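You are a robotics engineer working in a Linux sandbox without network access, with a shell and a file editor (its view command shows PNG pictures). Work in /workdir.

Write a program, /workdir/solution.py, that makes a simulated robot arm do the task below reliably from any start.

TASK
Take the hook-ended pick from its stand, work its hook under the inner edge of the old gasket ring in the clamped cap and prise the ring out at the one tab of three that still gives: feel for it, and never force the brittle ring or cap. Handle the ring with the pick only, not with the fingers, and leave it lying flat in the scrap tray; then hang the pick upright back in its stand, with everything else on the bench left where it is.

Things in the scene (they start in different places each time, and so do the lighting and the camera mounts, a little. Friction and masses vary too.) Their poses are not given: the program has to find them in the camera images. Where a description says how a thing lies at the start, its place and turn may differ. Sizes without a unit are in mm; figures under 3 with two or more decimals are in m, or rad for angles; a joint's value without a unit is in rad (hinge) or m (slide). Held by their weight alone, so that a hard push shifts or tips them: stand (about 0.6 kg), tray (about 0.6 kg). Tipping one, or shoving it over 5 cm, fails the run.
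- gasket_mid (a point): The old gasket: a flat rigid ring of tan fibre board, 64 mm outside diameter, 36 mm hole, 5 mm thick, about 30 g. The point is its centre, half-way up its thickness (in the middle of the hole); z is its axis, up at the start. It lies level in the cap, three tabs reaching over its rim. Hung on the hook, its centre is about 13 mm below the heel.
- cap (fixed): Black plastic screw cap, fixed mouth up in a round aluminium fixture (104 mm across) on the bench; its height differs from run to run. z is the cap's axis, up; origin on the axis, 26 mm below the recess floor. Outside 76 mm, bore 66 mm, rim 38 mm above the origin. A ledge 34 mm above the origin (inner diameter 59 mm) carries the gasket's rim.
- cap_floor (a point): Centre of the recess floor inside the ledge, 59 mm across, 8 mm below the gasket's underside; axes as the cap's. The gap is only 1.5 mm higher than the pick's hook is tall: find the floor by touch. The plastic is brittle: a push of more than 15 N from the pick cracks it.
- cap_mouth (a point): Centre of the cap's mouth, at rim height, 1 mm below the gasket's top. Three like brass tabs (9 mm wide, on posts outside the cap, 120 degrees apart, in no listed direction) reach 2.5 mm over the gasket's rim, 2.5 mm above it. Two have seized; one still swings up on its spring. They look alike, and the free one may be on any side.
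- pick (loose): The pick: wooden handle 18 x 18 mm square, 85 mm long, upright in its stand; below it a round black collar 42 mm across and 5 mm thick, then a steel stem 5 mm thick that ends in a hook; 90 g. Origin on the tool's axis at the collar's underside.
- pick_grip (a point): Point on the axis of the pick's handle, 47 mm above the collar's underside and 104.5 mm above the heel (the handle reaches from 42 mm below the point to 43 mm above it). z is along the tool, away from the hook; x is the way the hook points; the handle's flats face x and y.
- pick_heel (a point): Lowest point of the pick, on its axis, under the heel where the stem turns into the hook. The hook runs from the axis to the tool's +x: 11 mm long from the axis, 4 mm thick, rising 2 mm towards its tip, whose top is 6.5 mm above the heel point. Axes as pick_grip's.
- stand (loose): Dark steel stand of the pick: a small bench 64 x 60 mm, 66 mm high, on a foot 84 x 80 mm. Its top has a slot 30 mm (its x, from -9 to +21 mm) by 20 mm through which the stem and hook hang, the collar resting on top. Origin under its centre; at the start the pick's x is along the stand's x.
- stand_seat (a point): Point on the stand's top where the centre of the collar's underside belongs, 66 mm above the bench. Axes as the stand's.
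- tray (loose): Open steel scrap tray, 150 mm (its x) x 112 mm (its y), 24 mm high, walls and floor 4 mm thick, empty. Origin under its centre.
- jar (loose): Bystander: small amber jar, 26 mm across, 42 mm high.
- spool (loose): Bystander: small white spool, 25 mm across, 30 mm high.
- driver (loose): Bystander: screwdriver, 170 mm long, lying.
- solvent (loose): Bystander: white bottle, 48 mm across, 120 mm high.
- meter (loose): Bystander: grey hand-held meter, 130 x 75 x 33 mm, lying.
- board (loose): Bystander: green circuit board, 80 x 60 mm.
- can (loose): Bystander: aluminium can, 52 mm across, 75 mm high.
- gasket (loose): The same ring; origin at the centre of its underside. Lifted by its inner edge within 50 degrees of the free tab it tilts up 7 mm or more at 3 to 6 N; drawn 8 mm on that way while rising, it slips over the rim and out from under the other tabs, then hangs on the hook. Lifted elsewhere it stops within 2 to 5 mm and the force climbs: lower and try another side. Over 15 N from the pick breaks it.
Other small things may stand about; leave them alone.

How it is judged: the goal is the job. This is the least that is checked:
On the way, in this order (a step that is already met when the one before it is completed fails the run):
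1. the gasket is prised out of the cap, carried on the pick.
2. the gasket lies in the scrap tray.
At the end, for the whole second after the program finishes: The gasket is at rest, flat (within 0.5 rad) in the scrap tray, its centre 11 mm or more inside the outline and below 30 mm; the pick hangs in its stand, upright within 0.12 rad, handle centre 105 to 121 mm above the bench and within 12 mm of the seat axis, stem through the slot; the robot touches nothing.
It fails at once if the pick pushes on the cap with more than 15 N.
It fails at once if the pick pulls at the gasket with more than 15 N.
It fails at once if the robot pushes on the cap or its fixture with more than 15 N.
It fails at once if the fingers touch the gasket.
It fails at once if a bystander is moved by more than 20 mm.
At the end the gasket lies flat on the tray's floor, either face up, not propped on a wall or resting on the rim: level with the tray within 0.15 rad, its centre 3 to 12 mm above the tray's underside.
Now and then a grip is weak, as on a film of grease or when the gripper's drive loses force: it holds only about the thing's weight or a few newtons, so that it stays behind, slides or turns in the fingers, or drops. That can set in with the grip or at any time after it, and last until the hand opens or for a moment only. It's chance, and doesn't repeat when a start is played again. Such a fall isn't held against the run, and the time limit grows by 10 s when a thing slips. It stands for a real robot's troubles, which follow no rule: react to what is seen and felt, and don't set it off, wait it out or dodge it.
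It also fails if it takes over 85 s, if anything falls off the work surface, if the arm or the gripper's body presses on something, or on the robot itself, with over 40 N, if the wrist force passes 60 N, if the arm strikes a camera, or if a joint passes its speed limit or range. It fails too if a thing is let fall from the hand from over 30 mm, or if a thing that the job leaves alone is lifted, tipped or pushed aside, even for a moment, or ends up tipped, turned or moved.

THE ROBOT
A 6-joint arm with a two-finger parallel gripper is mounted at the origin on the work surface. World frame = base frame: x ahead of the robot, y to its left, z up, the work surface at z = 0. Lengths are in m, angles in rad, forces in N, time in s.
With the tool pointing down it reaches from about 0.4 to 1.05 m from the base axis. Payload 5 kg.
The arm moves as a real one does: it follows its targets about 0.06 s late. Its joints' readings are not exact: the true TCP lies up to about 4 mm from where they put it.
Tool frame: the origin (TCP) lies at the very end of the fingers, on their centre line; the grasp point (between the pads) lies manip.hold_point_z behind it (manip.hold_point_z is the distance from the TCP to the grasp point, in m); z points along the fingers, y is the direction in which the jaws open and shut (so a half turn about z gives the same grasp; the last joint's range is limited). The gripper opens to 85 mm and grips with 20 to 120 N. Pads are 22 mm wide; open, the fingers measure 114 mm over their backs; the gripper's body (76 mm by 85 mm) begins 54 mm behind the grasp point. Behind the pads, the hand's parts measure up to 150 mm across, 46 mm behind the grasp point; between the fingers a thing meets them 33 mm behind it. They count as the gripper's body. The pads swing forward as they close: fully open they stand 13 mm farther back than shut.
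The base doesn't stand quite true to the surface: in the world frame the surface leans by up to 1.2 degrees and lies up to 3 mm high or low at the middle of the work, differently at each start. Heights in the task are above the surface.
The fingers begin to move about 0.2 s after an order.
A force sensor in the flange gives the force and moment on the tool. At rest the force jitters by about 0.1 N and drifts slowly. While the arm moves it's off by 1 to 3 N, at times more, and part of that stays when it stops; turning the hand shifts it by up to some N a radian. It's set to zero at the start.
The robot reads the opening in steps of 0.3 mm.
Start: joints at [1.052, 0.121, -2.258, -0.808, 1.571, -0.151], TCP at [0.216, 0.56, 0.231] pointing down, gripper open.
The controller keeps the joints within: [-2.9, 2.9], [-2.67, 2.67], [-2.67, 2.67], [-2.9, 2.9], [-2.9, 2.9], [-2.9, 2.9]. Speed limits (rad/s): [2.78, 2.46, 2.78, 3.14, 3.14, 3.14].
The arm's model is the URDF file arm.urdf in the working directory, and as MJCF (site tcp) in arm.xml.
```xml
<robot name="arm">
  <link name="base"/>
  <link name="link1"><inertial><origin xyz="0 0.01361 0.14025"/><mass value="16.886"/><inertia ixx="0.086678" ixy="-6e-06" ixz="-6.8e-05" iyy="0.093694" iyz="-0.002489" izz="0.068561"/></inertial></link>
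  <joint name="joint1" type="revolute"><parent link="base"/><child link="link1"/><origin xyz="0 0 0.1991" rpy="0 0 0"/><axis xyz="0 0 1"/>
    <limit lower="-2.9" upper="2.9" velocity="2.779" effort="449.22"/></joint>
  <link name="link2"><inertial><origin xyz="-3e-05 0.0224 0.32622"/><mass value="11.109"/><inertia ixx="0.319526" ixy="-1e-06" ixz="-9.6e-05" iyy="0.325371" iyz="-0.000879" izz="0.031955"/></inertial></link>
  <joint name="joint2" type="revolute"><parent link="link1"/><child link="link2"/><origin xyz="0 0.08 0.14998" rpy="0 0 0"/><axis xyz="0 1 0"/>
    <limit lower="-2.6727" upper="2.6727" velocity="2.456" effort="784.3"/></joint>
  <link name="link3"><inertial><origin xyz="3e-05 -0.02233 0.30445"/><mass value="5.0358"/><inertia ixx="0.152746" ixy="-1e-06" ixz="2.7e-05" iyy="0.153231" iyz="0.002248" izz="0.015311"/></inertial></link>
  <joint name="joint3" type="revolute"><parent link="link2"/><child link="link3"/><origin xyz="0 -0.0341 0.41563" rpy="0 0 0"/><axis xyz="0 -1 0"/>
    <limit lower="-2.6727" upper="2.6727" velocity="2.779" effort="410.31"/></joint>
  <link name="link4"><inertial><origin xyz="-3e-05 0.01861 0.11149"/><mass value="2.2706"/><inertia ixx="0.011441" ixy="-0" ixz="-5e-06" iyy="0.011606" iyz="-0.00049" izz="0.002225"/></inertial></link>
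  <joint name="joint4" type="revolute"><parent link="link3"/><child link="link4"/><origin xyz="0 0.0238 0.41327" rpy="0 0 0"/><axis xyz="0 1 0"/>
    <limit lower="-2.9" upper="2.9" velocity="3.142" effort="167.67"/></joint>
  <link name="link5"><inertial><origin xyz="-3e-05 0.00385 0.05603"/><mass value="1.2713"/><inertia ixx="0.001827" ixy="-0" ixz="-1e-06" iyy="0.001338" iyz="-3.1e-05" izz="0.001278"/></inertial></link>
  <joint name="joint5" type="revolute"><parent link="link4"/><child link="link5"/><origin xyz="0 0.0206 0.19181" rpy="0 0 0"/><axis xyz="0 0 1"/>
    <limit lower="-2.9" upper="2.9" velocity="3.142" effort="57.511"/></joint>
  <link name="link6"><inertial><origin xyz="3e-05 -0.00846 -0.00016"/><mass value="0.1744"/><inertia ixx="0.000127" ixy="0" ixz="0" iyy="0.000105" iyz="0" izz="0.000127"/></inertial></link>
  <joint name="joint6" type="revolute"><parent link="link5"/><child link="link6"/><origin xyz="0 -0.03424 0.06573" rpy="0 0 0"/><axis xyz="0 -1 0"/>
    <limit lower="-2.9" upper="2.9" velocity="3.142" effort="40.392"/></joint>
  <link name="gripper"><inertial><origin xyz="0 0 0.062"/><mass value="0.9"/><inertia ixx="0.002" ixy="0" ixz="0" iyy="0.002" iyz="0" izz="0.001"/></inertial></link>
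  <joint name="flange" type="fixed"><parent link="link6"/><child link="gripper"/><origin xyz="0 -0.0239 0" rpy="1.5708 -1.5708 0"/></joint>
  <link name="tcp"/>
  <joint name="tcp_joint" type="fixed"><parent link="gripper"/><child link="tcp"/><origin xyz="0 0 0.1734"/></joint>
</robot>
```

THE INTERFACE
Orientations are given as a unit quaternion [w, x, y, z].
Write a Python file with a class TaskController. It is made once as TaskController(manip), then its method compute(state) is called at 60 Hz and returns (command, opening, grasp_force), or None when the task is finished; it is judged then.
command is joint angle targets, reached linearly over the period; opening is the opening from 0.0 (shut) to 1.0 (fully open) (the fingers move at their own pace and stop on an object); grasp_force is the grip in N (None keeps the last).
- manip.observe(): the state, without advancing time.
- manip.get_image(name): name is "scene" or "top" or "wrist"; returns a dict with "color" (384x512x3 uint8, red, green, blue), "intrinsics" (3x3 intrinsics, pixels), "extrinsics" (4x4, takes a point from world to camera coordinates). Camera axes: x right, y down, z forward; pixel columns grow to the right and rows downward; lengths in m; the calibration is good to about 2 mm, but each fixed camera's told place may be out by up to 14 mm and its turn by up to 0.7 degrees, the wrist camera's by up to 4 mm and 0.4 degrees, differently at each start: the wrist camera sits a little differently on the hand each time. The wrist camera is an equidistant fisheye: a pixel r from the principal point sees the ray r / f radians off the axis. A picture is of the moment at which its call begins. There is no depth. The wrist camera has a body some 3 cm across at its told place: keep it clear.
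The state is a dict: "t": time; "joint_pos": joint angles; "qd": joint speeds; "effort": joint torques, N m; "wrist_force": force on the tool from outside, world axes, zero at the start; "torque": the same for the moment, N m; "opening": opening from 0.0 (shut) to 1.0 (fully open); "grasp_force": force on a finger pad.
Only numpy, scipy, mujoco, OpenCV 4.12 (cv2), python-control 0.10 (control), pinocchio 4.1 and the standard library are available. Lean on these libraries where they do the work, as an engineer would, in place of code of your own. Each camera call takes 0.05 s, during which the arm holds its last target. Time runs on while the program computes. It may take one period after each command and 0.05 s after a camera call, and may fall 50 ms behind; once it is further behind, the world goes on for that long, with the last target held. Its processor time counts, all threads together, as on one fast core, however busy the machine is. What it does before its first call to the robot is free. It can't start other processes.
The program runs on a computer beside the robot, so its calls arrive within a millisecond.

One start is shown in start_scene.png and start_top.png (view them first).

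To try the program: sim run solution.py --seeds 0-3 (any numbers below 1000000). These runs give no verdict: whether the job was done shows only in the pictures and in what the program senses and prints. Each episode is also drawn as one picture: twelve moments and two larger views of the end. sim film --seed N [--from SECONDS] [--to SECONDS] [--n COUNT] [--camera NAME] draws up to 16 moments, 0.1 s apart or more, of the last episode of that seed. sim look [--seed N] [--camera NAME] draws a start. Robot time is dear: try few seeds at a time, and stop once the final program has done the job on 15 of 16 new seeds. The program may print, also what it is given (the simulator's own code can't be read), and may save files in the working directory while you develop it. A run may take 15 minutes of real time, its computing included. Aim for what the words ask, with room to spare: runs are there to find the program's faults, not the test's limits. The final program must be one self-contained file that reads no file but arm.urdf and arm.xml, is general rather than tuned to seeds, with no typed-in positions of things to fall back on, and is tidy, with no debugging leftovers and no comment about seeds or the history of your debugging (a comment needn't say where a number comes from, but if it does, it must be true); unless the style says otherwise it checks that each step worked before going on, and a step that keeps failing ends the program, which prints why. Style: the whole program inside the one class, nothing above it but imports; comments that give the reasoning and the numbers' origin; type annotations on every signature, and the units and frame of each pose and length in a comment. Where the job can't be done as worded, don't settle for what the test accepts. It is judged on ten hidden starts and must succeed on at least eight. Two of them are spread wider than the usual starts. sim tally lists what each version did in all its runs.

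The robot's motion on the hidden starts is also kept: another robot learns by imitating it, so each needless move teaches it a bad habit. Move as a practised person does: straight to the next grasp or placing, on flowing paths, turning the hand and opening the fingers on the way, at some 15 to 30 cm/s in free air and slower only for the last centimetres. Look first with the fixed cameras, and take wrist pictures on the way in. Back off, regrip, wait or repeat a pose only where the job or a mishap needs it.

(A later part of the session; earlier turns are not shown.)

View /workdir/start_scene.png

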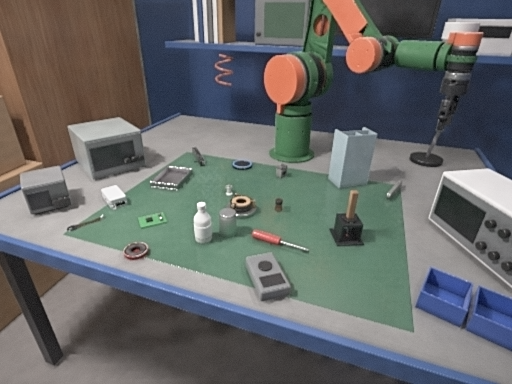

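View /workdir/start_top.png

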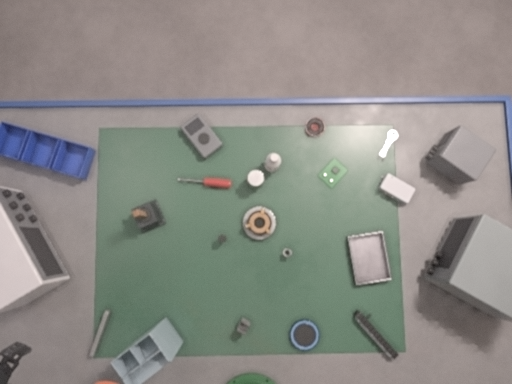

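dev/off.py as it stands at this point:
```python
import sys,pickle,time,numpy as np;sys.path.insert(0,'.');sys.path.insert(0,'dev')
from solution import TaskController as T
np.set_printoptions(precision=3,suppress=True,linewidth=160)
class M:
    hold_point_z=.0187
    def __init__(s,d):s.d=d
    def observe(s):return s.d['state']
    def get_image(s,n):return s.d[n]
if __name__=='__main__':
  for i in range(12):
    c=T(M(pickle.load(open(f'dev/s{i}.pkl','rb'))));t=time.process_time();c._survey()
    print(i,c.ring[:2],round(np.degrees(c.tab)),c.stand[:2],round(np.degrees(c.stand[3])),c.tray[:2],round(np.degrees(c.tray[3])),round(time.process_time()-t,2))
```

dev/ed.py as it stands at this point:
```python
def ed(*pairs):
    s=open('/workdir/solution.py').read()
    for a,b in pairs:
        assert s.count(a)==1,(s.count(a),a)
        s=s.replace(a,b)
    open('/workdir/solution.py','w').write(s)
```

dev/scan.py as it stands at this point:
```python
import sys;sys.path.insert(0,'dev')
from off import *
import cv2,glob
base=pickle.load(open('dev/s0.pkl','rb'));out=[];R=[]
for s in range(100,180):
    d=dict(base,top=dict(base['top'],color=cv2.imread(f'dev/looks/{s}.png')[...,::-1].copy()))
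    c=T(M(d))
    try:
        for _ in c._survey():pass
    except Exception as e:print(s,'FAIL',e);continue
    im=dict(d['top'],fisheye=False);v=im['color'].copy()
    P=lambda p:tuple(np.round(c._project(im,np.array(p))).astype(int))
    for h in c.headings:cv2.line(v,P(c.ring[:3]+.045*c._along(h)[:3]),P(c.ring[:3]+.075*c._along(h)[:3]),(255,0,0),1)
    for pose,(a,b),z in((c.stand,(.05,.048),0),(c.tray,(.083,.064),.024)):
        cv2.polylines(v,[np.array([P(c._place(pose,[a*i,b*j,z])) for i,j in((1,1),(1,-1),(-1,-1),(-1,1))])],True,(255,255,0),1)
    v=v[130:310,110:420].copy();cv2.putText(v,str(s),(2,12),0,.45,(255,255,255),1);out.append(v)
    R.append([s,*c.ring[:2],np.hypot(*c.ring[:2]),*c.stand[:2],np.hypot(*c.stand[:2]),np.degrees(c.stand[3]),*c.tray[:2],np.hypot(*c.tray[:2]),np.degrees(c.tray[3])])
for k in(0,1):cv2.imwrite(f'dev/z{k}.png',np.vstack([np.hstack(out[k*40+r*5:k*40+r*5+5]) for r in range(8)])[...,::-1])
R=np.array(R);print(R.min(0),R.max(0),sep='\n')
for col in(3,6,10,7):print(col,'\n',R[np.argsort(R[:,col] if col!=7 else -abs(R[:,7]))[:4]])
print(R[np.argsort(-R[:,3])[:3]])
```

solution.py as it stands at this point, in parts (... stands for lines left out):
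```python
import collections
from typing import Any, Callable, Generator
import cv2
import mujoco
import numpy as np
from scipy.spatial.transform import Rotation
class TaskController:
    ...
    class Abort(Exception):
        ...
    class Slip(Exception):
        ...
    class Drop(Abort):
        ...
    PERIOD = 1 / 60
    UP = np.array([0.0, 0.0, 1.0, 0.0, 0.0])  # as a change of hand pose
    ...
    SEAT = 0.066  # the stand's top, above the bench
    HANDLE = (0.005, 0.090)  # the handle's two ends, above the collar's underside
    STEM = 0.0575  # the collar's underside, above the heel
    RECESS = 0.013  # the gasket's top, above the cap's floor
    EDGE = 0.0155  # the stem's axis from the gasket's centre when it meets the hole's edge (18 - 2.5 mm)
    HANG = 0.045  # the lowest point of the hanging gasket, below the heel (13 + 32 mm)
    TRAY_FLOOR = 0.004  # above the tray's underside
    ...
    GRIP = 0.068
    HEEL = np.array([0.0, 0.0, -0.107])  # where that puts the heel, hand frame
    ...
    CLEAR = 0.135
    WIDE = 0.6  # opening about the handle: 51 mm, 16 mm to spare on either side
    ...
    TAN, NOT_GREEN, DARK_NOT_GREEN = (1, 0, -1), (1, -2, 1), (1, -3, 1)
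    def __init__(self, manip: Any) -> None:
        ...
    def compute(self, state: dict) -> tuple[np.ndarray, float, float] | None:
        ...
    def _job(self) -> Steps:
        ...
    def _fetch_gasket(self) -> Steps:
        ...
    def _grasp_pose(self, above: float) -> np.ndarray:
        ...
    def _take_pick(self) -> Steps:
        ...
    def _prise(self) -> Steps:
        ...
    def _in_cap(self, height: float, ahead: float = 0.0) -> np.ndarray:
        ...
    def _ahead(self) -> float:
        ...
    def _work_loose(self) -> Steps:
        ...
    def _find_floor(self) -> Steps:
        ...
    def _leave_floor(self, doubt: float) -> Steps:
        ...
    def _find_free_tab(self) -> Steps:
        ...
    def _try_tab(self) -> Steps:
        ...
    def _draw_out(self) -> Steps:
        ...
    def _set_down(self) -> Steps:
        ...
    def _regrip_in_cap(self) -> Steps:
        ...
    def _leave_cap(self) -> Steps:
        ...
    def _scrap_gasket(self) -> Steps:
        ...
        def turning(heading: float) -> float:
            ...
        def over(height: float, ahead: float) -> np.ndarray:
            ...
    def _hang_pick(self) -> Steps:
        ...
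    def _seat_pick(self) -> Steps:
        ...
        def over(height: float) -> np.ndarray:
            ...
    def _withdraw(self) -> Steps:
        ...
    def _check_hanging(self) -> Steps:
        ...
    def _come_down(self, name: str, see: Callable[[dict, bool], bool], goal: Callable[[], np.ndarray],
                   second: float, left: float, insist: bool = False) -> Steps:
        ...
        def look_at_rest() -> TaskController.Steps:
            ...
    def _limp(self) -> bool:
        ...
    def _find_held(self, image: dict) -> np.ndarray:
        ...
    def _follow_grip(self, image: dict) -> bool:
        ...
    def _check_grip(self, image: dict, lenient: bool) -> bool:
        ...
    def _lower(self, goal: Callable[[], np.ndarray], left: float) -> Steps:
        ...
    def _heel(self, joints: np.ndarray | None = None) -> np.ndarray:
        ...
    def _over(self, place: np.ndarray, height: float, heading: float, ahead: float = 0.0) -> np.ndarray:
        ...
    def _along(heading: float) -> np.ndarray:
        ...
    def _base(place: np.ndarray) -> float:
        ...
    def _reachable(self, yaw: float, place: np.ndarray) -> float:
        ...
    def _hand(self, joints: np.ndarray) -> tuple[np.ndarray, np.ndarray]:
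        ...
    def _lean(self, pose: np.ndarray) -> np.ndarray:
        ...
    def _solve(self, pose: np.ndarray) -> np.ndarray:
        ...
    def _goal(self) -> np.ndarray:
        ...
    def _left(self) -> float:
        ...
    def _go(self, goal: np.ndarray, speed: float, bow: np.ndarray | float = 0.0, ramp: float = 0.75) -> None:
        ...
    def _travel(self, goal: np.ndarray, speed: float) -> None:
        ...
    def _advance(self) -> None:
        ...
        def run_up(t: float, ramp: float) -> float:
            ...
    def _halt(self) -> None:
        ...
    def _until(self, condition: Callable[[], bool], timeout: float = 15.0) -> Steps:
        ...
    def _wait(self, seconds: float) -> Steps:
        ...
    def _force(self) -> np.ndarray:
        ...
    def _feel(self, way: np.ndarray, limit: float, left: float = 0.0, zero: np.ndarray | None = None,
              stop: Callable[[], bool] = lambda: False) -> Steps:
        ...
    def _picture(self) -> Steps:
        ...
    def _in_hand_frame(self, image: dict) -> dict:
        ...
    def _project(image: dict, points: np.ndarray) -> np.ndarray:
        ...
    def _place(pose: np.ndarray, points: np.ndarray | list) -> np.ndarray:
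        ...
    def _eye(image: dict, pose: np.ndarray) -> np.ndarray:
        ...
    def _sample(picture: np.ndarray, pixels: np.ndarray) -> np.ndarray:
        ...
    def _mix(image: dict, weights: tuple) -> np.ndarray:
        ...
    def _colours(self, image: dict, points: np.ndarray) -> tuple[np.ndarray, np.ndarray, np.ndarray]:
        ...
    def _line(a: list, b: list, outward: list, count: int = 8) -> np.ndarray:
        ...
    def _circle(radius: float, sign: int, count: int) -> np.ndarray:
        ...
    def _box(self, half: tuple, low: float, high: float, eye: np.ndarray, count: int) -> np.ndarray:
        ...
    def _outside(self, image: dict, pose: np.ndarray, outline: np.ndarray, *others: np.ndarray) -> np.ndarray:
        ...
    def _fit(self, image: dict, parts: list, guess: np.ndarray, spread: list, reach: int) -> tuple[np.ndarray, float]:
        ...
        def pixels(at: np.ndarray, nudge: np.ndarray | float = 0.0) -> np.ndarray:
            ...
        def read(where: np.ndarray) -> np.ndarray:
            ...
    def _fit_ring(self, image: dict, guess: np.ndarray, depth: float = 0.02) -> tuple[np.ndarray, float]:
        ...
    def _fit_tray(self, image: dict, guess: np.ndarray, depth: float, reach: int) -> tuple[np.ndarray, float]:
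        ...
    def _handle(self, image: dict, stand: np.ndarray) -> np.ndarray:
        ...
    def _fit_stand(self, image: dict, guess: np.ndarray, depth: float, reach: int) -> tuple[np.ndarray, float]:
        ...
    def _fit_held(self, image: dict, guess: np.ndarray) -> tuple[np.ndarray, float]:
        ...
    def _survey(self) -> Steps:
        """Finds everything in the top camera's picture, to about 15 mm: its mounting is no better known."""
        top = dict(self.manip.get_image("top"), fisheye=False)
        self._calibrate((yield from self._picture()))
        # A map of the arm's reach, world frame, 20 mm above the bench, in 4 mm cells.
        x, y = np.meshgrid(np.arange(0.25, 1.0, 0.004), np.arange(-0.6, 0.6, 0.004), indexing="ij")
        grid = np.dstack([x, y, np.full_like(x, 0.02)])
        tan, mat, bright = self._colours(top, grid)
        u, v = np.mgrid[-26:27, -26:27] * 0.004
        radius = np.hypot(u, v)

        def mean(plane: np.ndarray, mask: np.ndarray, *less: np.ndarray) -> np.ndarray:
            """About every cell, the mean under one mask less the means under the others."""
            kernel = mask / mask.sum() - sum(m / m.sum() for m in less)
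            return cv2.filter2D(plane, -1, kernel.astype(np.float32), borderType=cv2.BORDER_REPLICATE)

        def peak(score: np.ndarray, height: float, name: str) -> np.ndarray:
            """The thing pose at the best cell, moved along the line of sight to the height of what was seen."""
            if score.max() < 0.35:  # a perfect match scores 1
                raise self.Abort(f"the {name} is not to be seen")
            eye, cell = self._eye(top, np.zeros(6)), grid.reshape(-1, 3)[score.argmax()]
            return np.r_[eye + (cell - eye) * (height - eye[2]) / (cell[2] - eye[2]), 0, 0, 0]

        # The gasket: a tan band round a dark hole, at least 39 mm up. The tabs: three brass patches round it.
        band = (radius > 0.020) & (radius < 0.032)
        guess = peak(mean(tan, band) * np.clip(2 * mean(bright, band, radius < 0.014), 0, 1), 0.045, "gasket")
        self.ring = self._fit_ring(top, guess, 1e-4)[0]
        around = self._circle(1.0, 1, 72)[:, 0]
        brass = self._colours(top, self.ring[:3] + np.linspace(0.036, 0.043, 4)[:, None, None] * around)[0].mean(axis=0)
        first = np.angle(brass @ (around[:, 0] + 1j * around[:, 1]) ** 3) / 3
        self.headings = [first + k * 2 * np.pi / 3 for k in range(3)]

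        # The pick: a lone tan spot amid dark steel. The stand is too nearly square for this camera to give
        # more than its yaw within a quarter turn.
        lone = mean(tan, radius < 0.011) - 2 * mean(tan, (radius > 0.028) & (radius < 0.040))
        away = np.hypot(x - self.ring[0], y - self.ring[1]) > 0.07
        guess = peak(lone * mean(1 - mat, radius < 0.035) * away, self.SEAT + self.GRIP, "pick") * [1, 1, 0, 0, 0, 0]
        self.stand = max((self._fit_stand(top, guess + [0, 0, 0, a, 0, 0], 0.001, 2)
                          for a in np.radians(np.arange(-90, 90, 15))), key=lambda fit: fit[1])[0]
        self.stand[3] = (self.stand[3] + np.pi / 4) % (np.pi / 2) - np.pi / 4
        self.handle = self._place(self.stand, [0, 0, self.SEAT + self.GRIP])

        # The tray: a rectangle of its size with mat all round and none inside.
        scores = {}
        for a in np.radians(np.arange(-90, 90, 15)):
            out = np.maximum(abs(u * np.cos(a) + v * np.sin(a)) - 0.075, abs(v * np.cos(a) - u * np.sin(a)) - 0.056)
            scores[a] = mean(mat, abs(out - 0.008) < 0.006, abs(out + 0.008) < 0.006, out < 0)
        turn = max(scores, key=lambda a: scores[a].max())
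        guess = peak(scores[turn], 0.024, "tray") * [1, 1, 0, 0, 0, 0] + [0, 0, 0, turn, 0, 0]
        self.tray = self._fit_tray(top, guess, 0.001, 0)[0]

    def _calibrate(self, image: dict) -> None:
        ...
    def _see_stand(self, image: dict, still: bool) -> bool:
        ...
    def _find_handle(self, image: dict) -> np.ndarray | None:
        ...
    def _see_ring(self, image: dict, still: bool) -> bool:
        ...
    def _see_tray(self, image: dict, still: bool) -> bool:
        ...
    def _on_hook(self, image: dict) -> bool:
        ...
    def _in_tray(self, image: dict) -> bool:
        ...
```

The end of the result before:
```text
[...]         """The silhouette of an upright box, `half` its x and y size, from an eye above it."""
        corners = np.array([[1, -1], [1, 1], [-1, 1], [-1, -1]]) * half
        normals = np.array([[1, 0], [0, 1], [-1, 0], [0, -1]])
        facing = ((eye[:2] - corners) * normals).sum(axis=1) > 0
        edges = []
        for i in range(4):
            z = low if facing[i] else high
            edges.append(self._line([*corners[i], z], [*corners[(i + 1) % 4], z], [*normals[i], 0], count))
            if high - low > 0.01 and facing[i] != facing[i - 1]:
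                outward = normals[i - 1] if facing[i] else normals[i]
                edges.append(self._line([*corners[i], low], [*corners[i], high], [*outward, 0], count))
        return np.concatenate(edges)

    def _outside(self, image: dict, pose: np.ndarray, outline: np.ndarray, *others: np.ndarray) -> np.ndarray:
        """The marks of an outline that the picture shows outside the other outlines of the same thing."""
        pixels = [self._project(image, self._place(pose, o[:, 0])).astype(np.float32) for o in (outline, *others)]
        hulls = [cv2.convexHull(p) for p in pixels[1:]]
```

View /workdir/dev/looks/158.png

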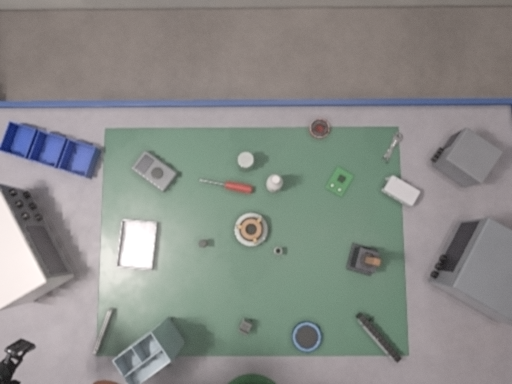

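```bash
cd /workdir && cat > dev/trayscore.py <<'E'
import sys;sys.path.insert(0,'dev')
from off import *
import cv2
base=pickle.load(open('dev/s0.pkl','rb'))
c=T(M(base))
x, y = np.meshgrid(np.arange(0.25, 1.0, 0.004), np.arange(-0.6, 0.6, 0.004), indexing="ij")
grid = np.dstack([x, y, np.full_like(x, 0.02)])
u, v = np.mgrid[-26:27, -26:27] * 0.004
def mean(plane, mask, *less):
    k = mask / mask.sum() - sum(m / m.sum() for m in less)
    return cv2.filter2D(plane, -1, k.astype(np.float32), borderType=cv2.BORDER_REPLICATE)
def score(mat):
    S=[]
    for a in np.radians(np.arange(-90, 90, 15)):
        out = np.maximum(abs(u*np.cos(a)+v*np.sin(a))-0.075, abs(v*np.cos(a)-u*np.sin(a))-0.056)
        S.append(mean(mat, abs(out-0.008)<0.006, abs(out+0.008)<0.006, out<0))
    S=np.max(S,0);i=np.unravel_index(S.argmax(),S.shape)
    far=np.hypot(x-x[i],y-y[i])>.08
    return S.max(),S[far].max(),x[i],y[i]
res={}
for s in range(100,180):
    top=dict(base['top'],color=cv2.imread(f'dev/looks/{s}.png')[...,::-1].copy(),fisheye=False)
    r,g,b=cv2.split(c._sample(top['color'],c._project(top,grid)).astype(np.float32)+4);t=r+g+b
    G=(2*g-r-b)/t
    V={'old':np.clip(G/.08,0,1),'04':np.clip(G/.04,0,1)}
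    Gs=cv2.blur(G,(3,3))
    hi=cv2.blur(cv2.dilate(Gs,np.ones((31,31))),(15,15));lo=cv2.blur(cv2.erode(Gs,np.ones((31,31))),(15,15))
    V['loc']=np.clip(G/np.clip(.6*hi,.02,.08),0,1)
    D=2*g-r-b;V['diff']=np.clip(D/(.5*np.percentile(D,75)),0,1)
    for k,m in V.items():res.setdefault(k,[]).append((s,*score(m)))
    if s in(158,110,116):print(s,np.percentile(G,[5,25,50,75,95]).round(3),np.percentile(D,[5,25,50,75,95]))
for k,R in res.items():
    R=np.array(R);ref=np.array(res['old'])
    print(k,'min best',R[np.argsort(R[:,1])[:4]].round(2).tolist(),'\n  max 2nd',R[np.argsort(-R[:,2])[:3]].round(2).tolist(),'\n  moved',R[np.hypot(*(R[:,3:]-ref[:,3:]).T)>.01].round(2).tolist())
E
python dev/trayscore.py
```

```text
110 [-0.049 -0.018  0.055  0.104  0.121] [-17.  -8.  22.  37.  39.]
116 [-0.039 -0.006  0.077  0.106  0.115] [-14.  -3.  32.  46.  49.]
158 [-0.041 -0.018  0.056  0.099  0.113] [-16.  -9.  27.  40.  44.]
old min best [[158.0, 0.3, 0.3, 0.28, -0.53], [110.0, 0.38, 0.29, 0.56, -0.36], [125.0, 0.42, 0.23, 0.58, 0.3], [122.0, 0.44, 0.28, 0.44, -0.34]] 
  max 2nd [[104.0, 0.88, 0.3, 0.61, 0.27], [129.0, 0.8, 0.3, 0.44, -0.28], [161.0, 0.8, 0.3, 0.4, -0.29]] 
  moved []
04 min best [[122.0, 0.31, 0.3, 0.51, 0.5], [123.0, 0.39, 0.31, 0.47, -0.32], [158.0, 0.5, 0.31, 0.51, 0.35], [151.0, 0.57, 0.28, 0.49, 0.08]] 
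  max 2nd [[129.0, 0.85, 0.33, 0.44, -0.28], [134.0, 0.57, 0.32, 0.41, 0.2], [174.0, 0.76, 0.32, 0.49, 0.28]] 
  moved [[122.0, 0.31, 0.3, 0.51, 0.5], [158.0, 0.5, 0.31, 0.51, 0.35]]
loc min best [[122.0, 0.4, 0.29, 0.44, -0.34], [158.0, 0.56, 0.3, 0.5, 0.35], [123.0, 0.57, 0.3, 0.48, -0.32], [110.0, 0.6, 0.3, 0.57, -0.36]] 
  max 2nd [[129.0, 0.85, 0.37, 0.44, -0.28], [134.0, 0.74, 0.33, 0.41, 0.2], [111.0, 0.85, 0.32, 0.46, 0.12]] 
  moved [[158.0, 0.56, 0.3, 0.5, 0.35]]
diff min best [[122.0, 0.31, 0.3, 0.51, 0.5], [123.0, 0.5, 0.31, 0.48, -0.32], [158.0, 0.54, 0.31, 0.5, 0.35], [110.0, 0.57, 0.31, 0.57, -0.36]] 
  max 2nd [[129.0, 0.85, 0.32, 0.44, -0.28], [150.0, 0.88, 0.31, 0.51, 0.35], [161.0, 0.73, 0.31, 0.4, -0.29]] 
  moved [[122.0, 0.31, 0.3, 0.51, 0.5], [158.0, 0.54, 0.31, 0.5, 0.35]]
```

```bash
cd /workdir && python -c "
import cv2,numpy as np
o=[]
for s in (122,123,125,110,158,151):
    im=cv2.imread(f'dev/looks/{s}.png')[110:370,80:430];cv2.putText(im,str(s),(2,12),0,.45,(255,255,255),1);o.append(cv2.resize(im,None,fx=1.6,fy=1.6,interpolation=cv2.INTER_CUBIC))
cv2.imwrite('dev/z.png',np.vstack([np.hstack(o[:3]),np.hstack(o[3:])]))"
```

View /workdir/dev/z.png

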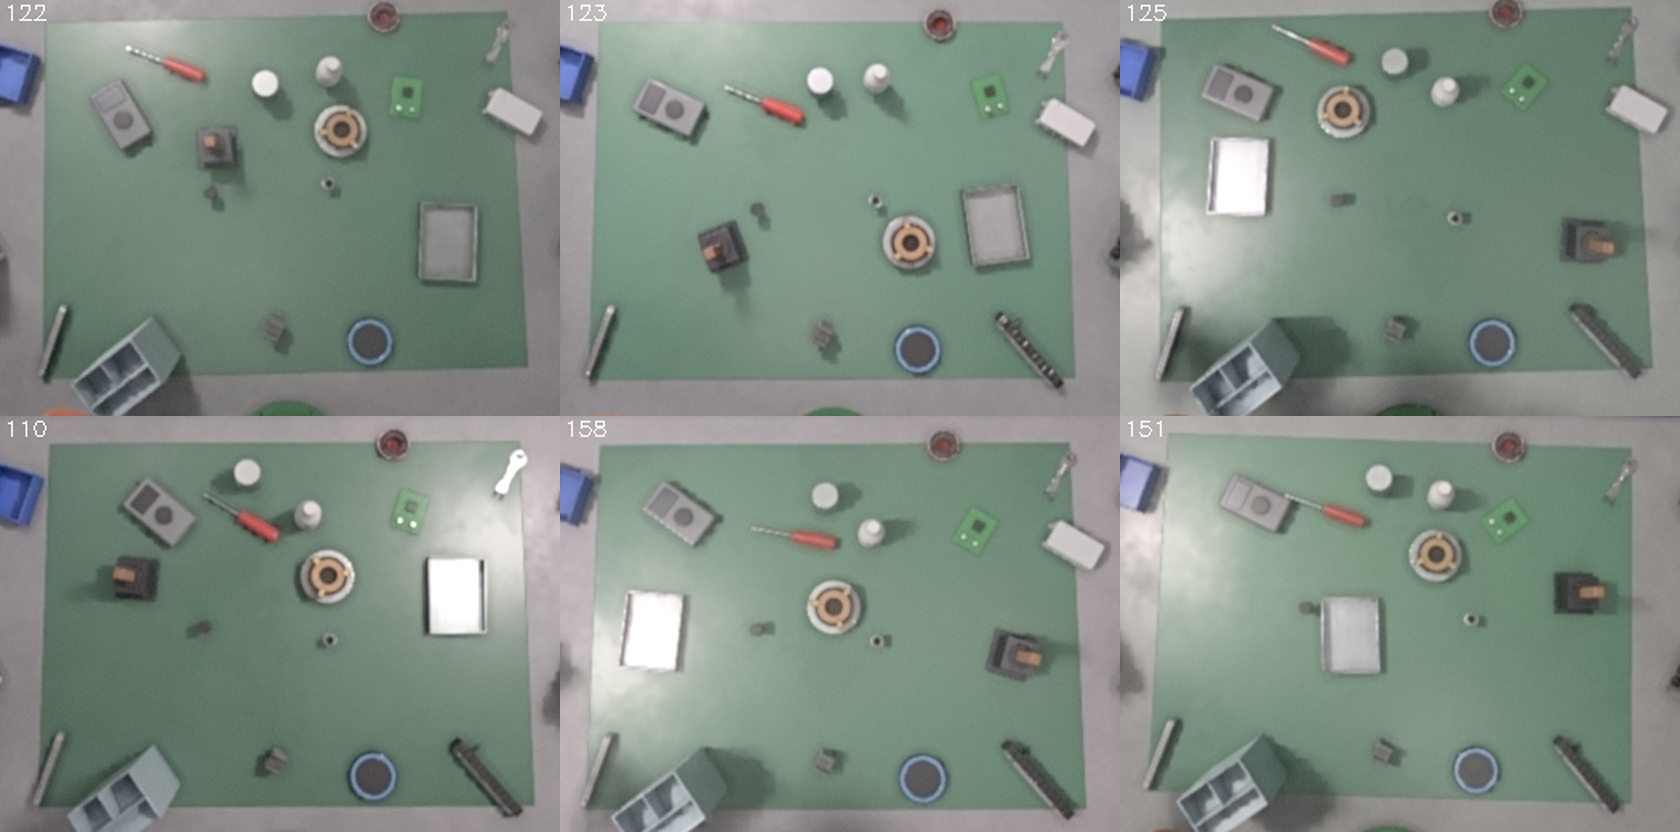

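```bash
cd /workdir && python - <<'E'
s=open('dev/trayscore.py').read()
s=s[:s.index('def score')]+'''
import time
def maps(mat,edge):
    A=[];B=[]
    for a in np.radians(np.arange(-90, 90, 10)):
        out = np.maximum(abs(u*np.cos(a)+v*np.sin(a))-0.075, abs(v*np.cos(a)-u*np.sin(a))-0.056)
        A.append(mean(mat, abs(out-0.008)<0.006, abs(out+0.008)<0.006, out<0))
        B.append(mean(edge, abs(out)<0.004, out<-.018))
    return np.array(A),np.array(B)
def best(S):
    S=S.max(0);i=np.unravel_index(S.argmax(),S.shape)
    far=np.hypot(x-x[i],y-y[i])>.08
    j=np.unravel_index((S*far).argmax(),S.shape)
    return S.max(),S[j],x[i],y[i],x[j],y[j]
res={}
for s in range(100,180):
    top=dict(base['top'],color=cv2.imread(f'dev/looks/{s}.png')[...,::-1].copy(),fisheye=False)
    tan,mat,br=c._colours(top,grid)
    e=cv2.morphologyEx(br,cv2.MORPH_GRADIENT,np.ones((3,3)))
    for k in(.15,.25):
        A,B=maps(mat,np.clip(e/k,0,1))
        for n,S in(('edge',B),('avg',(A+B)/2),('geo',np.sqrt(A.clip(0)*B.clip(0)))):res.setdefault((n,k),[]).append((s,*best(S)))
for k,R in res.items():
    R=np.array(R);ref=np.array(res[('avg',.15)])
    print(k,'min best',R[np.argsort(R[:,1])[:3],:3].round(2).tolist(),'\\n  max 2nd',R[np.argsort(-R[:,2])[:2]].round(2).tolist(),'\\n  moved',R[np.hypot(*(R[:,3:5]-ref[:,3:5]).T)>.01].round(2).tolist())
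'''
open('dev/trayscore2.py','w').write(s)
E
python dev/trayscore2.py
```

```text
('edge', 0.15) min best [[139.0, 0.61, 0.49], [138.0, 0.62, 0.57], [162.0, 0.63, 0.6]] 
  max 2nd [[103.0, 0.72, 0.65, 0.54, -0.34, 0.25, 0.39], [175.0, 0.73, 0.64, 0.5, -0.27, 0.9, 0.53]] 
  moved [[123.0, 0.68, 0.62, 0.46, -0.32, 0.91, 0.6], [138.0, 0.62, 0.57, 0.89, 0.6, 0.42, -0.34], [139.0, 0.61, 0.49, 0.91, 0.52, 0.75, -0.53], [168.0, 0.75, 0.5, 0.47, 0.22, 0.59, 0.13]]
('avg', 0.15) min best [[122.0, 0.55, 0.34], [158.0, 0.58, 0.39], [139.0, 0.64, 0.38]] 
  max 2nd [[148.0, 0.75, 0.39, 0.47, -0.2, 0.49, -0.54], [161.0, 0.69, 0.39, 0.4, -0.29, 0.51, -0.53]] 
  moved []
('geo', 0.15) min best [[158.0, 0.48, 0.38], [122.0, 0.54, 0.34], [110.0, 0.6, 0.35]] 
  max 2nd [[161.0, 0.68, 0.38, 0.4, -0.29, 0.51, -0.53], [148.0, 0.75, 0.38, 0.47, -0.2, 0.49, -0.54]] 
  moved []
('edge', 0.25) min best [[162.0, 0.59, 0.5], [139.0, 0.6, 0.47], [159.0, 0.61, 0.6]] 
  max 2nd [[163.0, 0.83, 0.64, 0.66, 0.26, 0.91, 0.6], [112.0, 0.74, 0.64, 0.53, 0.17, 0.93, 0.6]] 
  moved [[121.0, 0.64, 0.63, 0.87, 0.6, 0.45, 0.22], [123.0, 0.65, 0.64, 0.46, -0.32, 0.91, 0.6], [138.0, 0.62, 0.57, 0.9, 0.6, 0.42, -0.34], [139.0, 0.6, 0.47, 0.91, 0.52, 0.25, 0.39], [146.0, 0.64, 0.61, 0.39, -0.25, 0.9, 0.6], [148.0, 0.78, 0.58, 0.45, -0.2, 0.87, 0.53], [159.0, 0.61, 0.6, 0.39, 0.22, 0.87, 0.51], [160.0, 0.76, 0.6, 0.59, 0.35, 0.93, 0.6], [166.0, 0.69, 0.6, 0.45, -0.27, 0.91, 0.6], [168.0, 0.73, 0.48, 0.47, 0.22, 0.62, 0.09]]
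('avg', 0.25) min best [[158.0, 0.54, 0.37], [122.0, 0.54, 0.31], [139.0, 0.62, 0.35]] 
  max 2nd [[148.0, 0.77, 0.38, 0.47, -0.2, 0.49, -0.54], [158.0, 0.54, 0.37, 0.5, 0.35, 0.48, -0.53]] 
  moved []
('geo', 0.25) min best [[158.0, 0.46, 0.36], [122.0, 0.53, 0.31], [139.0, 0.58, 0.34]] 
  max 2nd [[148.0, 0.77, 0.37, 0.47, -0.2, 0.49, -0.54], [158.0, 0.46, 0.36, 0.51, 0.35, 0.48, -0.53]] 
  moved []
```

```bash
cd /workdir && python - <<'E'
import sys;sys.path.insert(0,'dev')
from ed import ed
ed(('''        # The tray: a rectangle of its size with mat all round and none inside.
        scores = {}
        for a in np.radians(np.arange(-90, 90, 15)):
''','''        # The tray: a rectangle of its size. Glare can bleach the mat and the steel can mirror its green, so
        # two signs are averaged: mat all round and none inside, and a sharp rim about a plain floor.
        sharp = np.clip(cv2.morphologyEx(bright, cv2.MORPH_GRADIENT, np.ones((3, 3))) / 0.15, 0, 1)
        scores = {}
        for a in np.radians(np.arange(-90, 90, 10)):
'''),
('''            scores[a] = mean(mat, abs(out - 0.008) < 0.006, abs(out + 0.008) < 0.006, out < 0)
''','''            scores[a] = (mean(mat, abs(out - 0.008) < 0.006, abs(out + 0.008) < 0.006, out < 0)
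                         + mean(sharp, abs(out) < 0.004, out < -0.018)) / 2
'''))
s=open('dev/scan.py').read().replace("    try:\n","    import time;t0=time.process_time()\n    try:\n").replace("    im=dict(d['top']","    if s<103:print('cpu',time.process_time()-t0)\n    im=dict(d['top']")
open('dev/scan.py','w').write(s)
E
python dev/scan.py
```

View /workdir/dev/z1.png

```text
cpu 0.24015803400000002
cpu 0.22296936899999986
cpu 0.18579721300000007
[100.      0.43   -0.152   0.441   0.382  -0.394   0.422 -43.505   0.369  -0.409   0.452 -11.097]
[179.      0.703   0.154   0.71    0.674   0.326   0.701  43.115   0.66    0.357   0.743   9.067]
3 
 [[111.      0.43   -0.099   0.441   0.576  -0.285   0.643  -4.286   0.463   0.117   0.478  -3.244]
 [177.      0.443   0.071   0.449   0.606   0.089   0.613  43.115   0.488  -0.319   0.583  -6.51 ]
 [161.      0.449  -0.026   0.45    0.565   0.313   0.646   5.253   0.403  -0.291   0.497   4.2  ]
 [116.      0.449   0.085   0.457   0.457   0.308   0.551  26.403   0.513  -0.409   0.656   7.411]]
6 
 [[129.      0.537  -0.11    0.548   0.397   0.14    0.422 -36.009   0.438  -0.285   0.522   4.808]
 [117.      0.523  -0.011   0.523   0.396   0.174   0.432  -5.437   0.518  -0.231   0.567   2.235]
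 [130.      0.471  -0.007   0.471   0.382  -0.225   0.443 -13.038   0.369   0.296   0.473  -1.493]
 [107.      0.508   0.044   0.51    0.424  -0.133   0.445 -25.737   0.5     0.216   0.545  -4.059]]
10 
 [[127.      0.501  -0.082   0.508   0.475   0.318   0.571  22.765   0.382  -0.242   0.452   0.443]
 [142.      0.52   -0.023   0.52    0.553  -0.24    0.603  -3.519   0.431   0.144   0.454   6.138]
 [134.      0.637  -0.005   0.637   0.596  -0.29    0.663   0.504   0.409   0.203   0.456  -3.676]
 [143.      0.601  -0.097   0.608   0.453  -0.287   0.536 -28.262   0.428   0.171   0.461   2.432]]
7 
 [[162.      0.5    -0.069   0.504   0.54    0.086   0.546 -43.505   0.618  -0.244   0.664  -3.082]
 [177.      0.443   0.071   0.449   0.606   0.089   0.613  43.115   0.488  -0.319   0.583  -6.51 ]
 [154.      0.536   0.02    0.536   0.407   0.311   0.512  39.671   0.543  -0.282   0.612   2.689]
 [135.      0.517  -0.141   0.536   0.516   0.244   0.571 -39.377   0.58   -0.28    0.644   8.48 ]]
[[125.      0.703   0.092   0.71    0.443  -0.371   0.578  -4.559   0.578   0.299   0.651  -2.803]
 [122.      0.662  -0.137   0.676   0.634   0.108   0.643   3.557   0.444  -0.339   0.558  -3.793]
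 [120.      0.667   0.042   0.668   0.511  -0.176   0.54   -3.314   0.513   0.147   0.533   0.671]]
```

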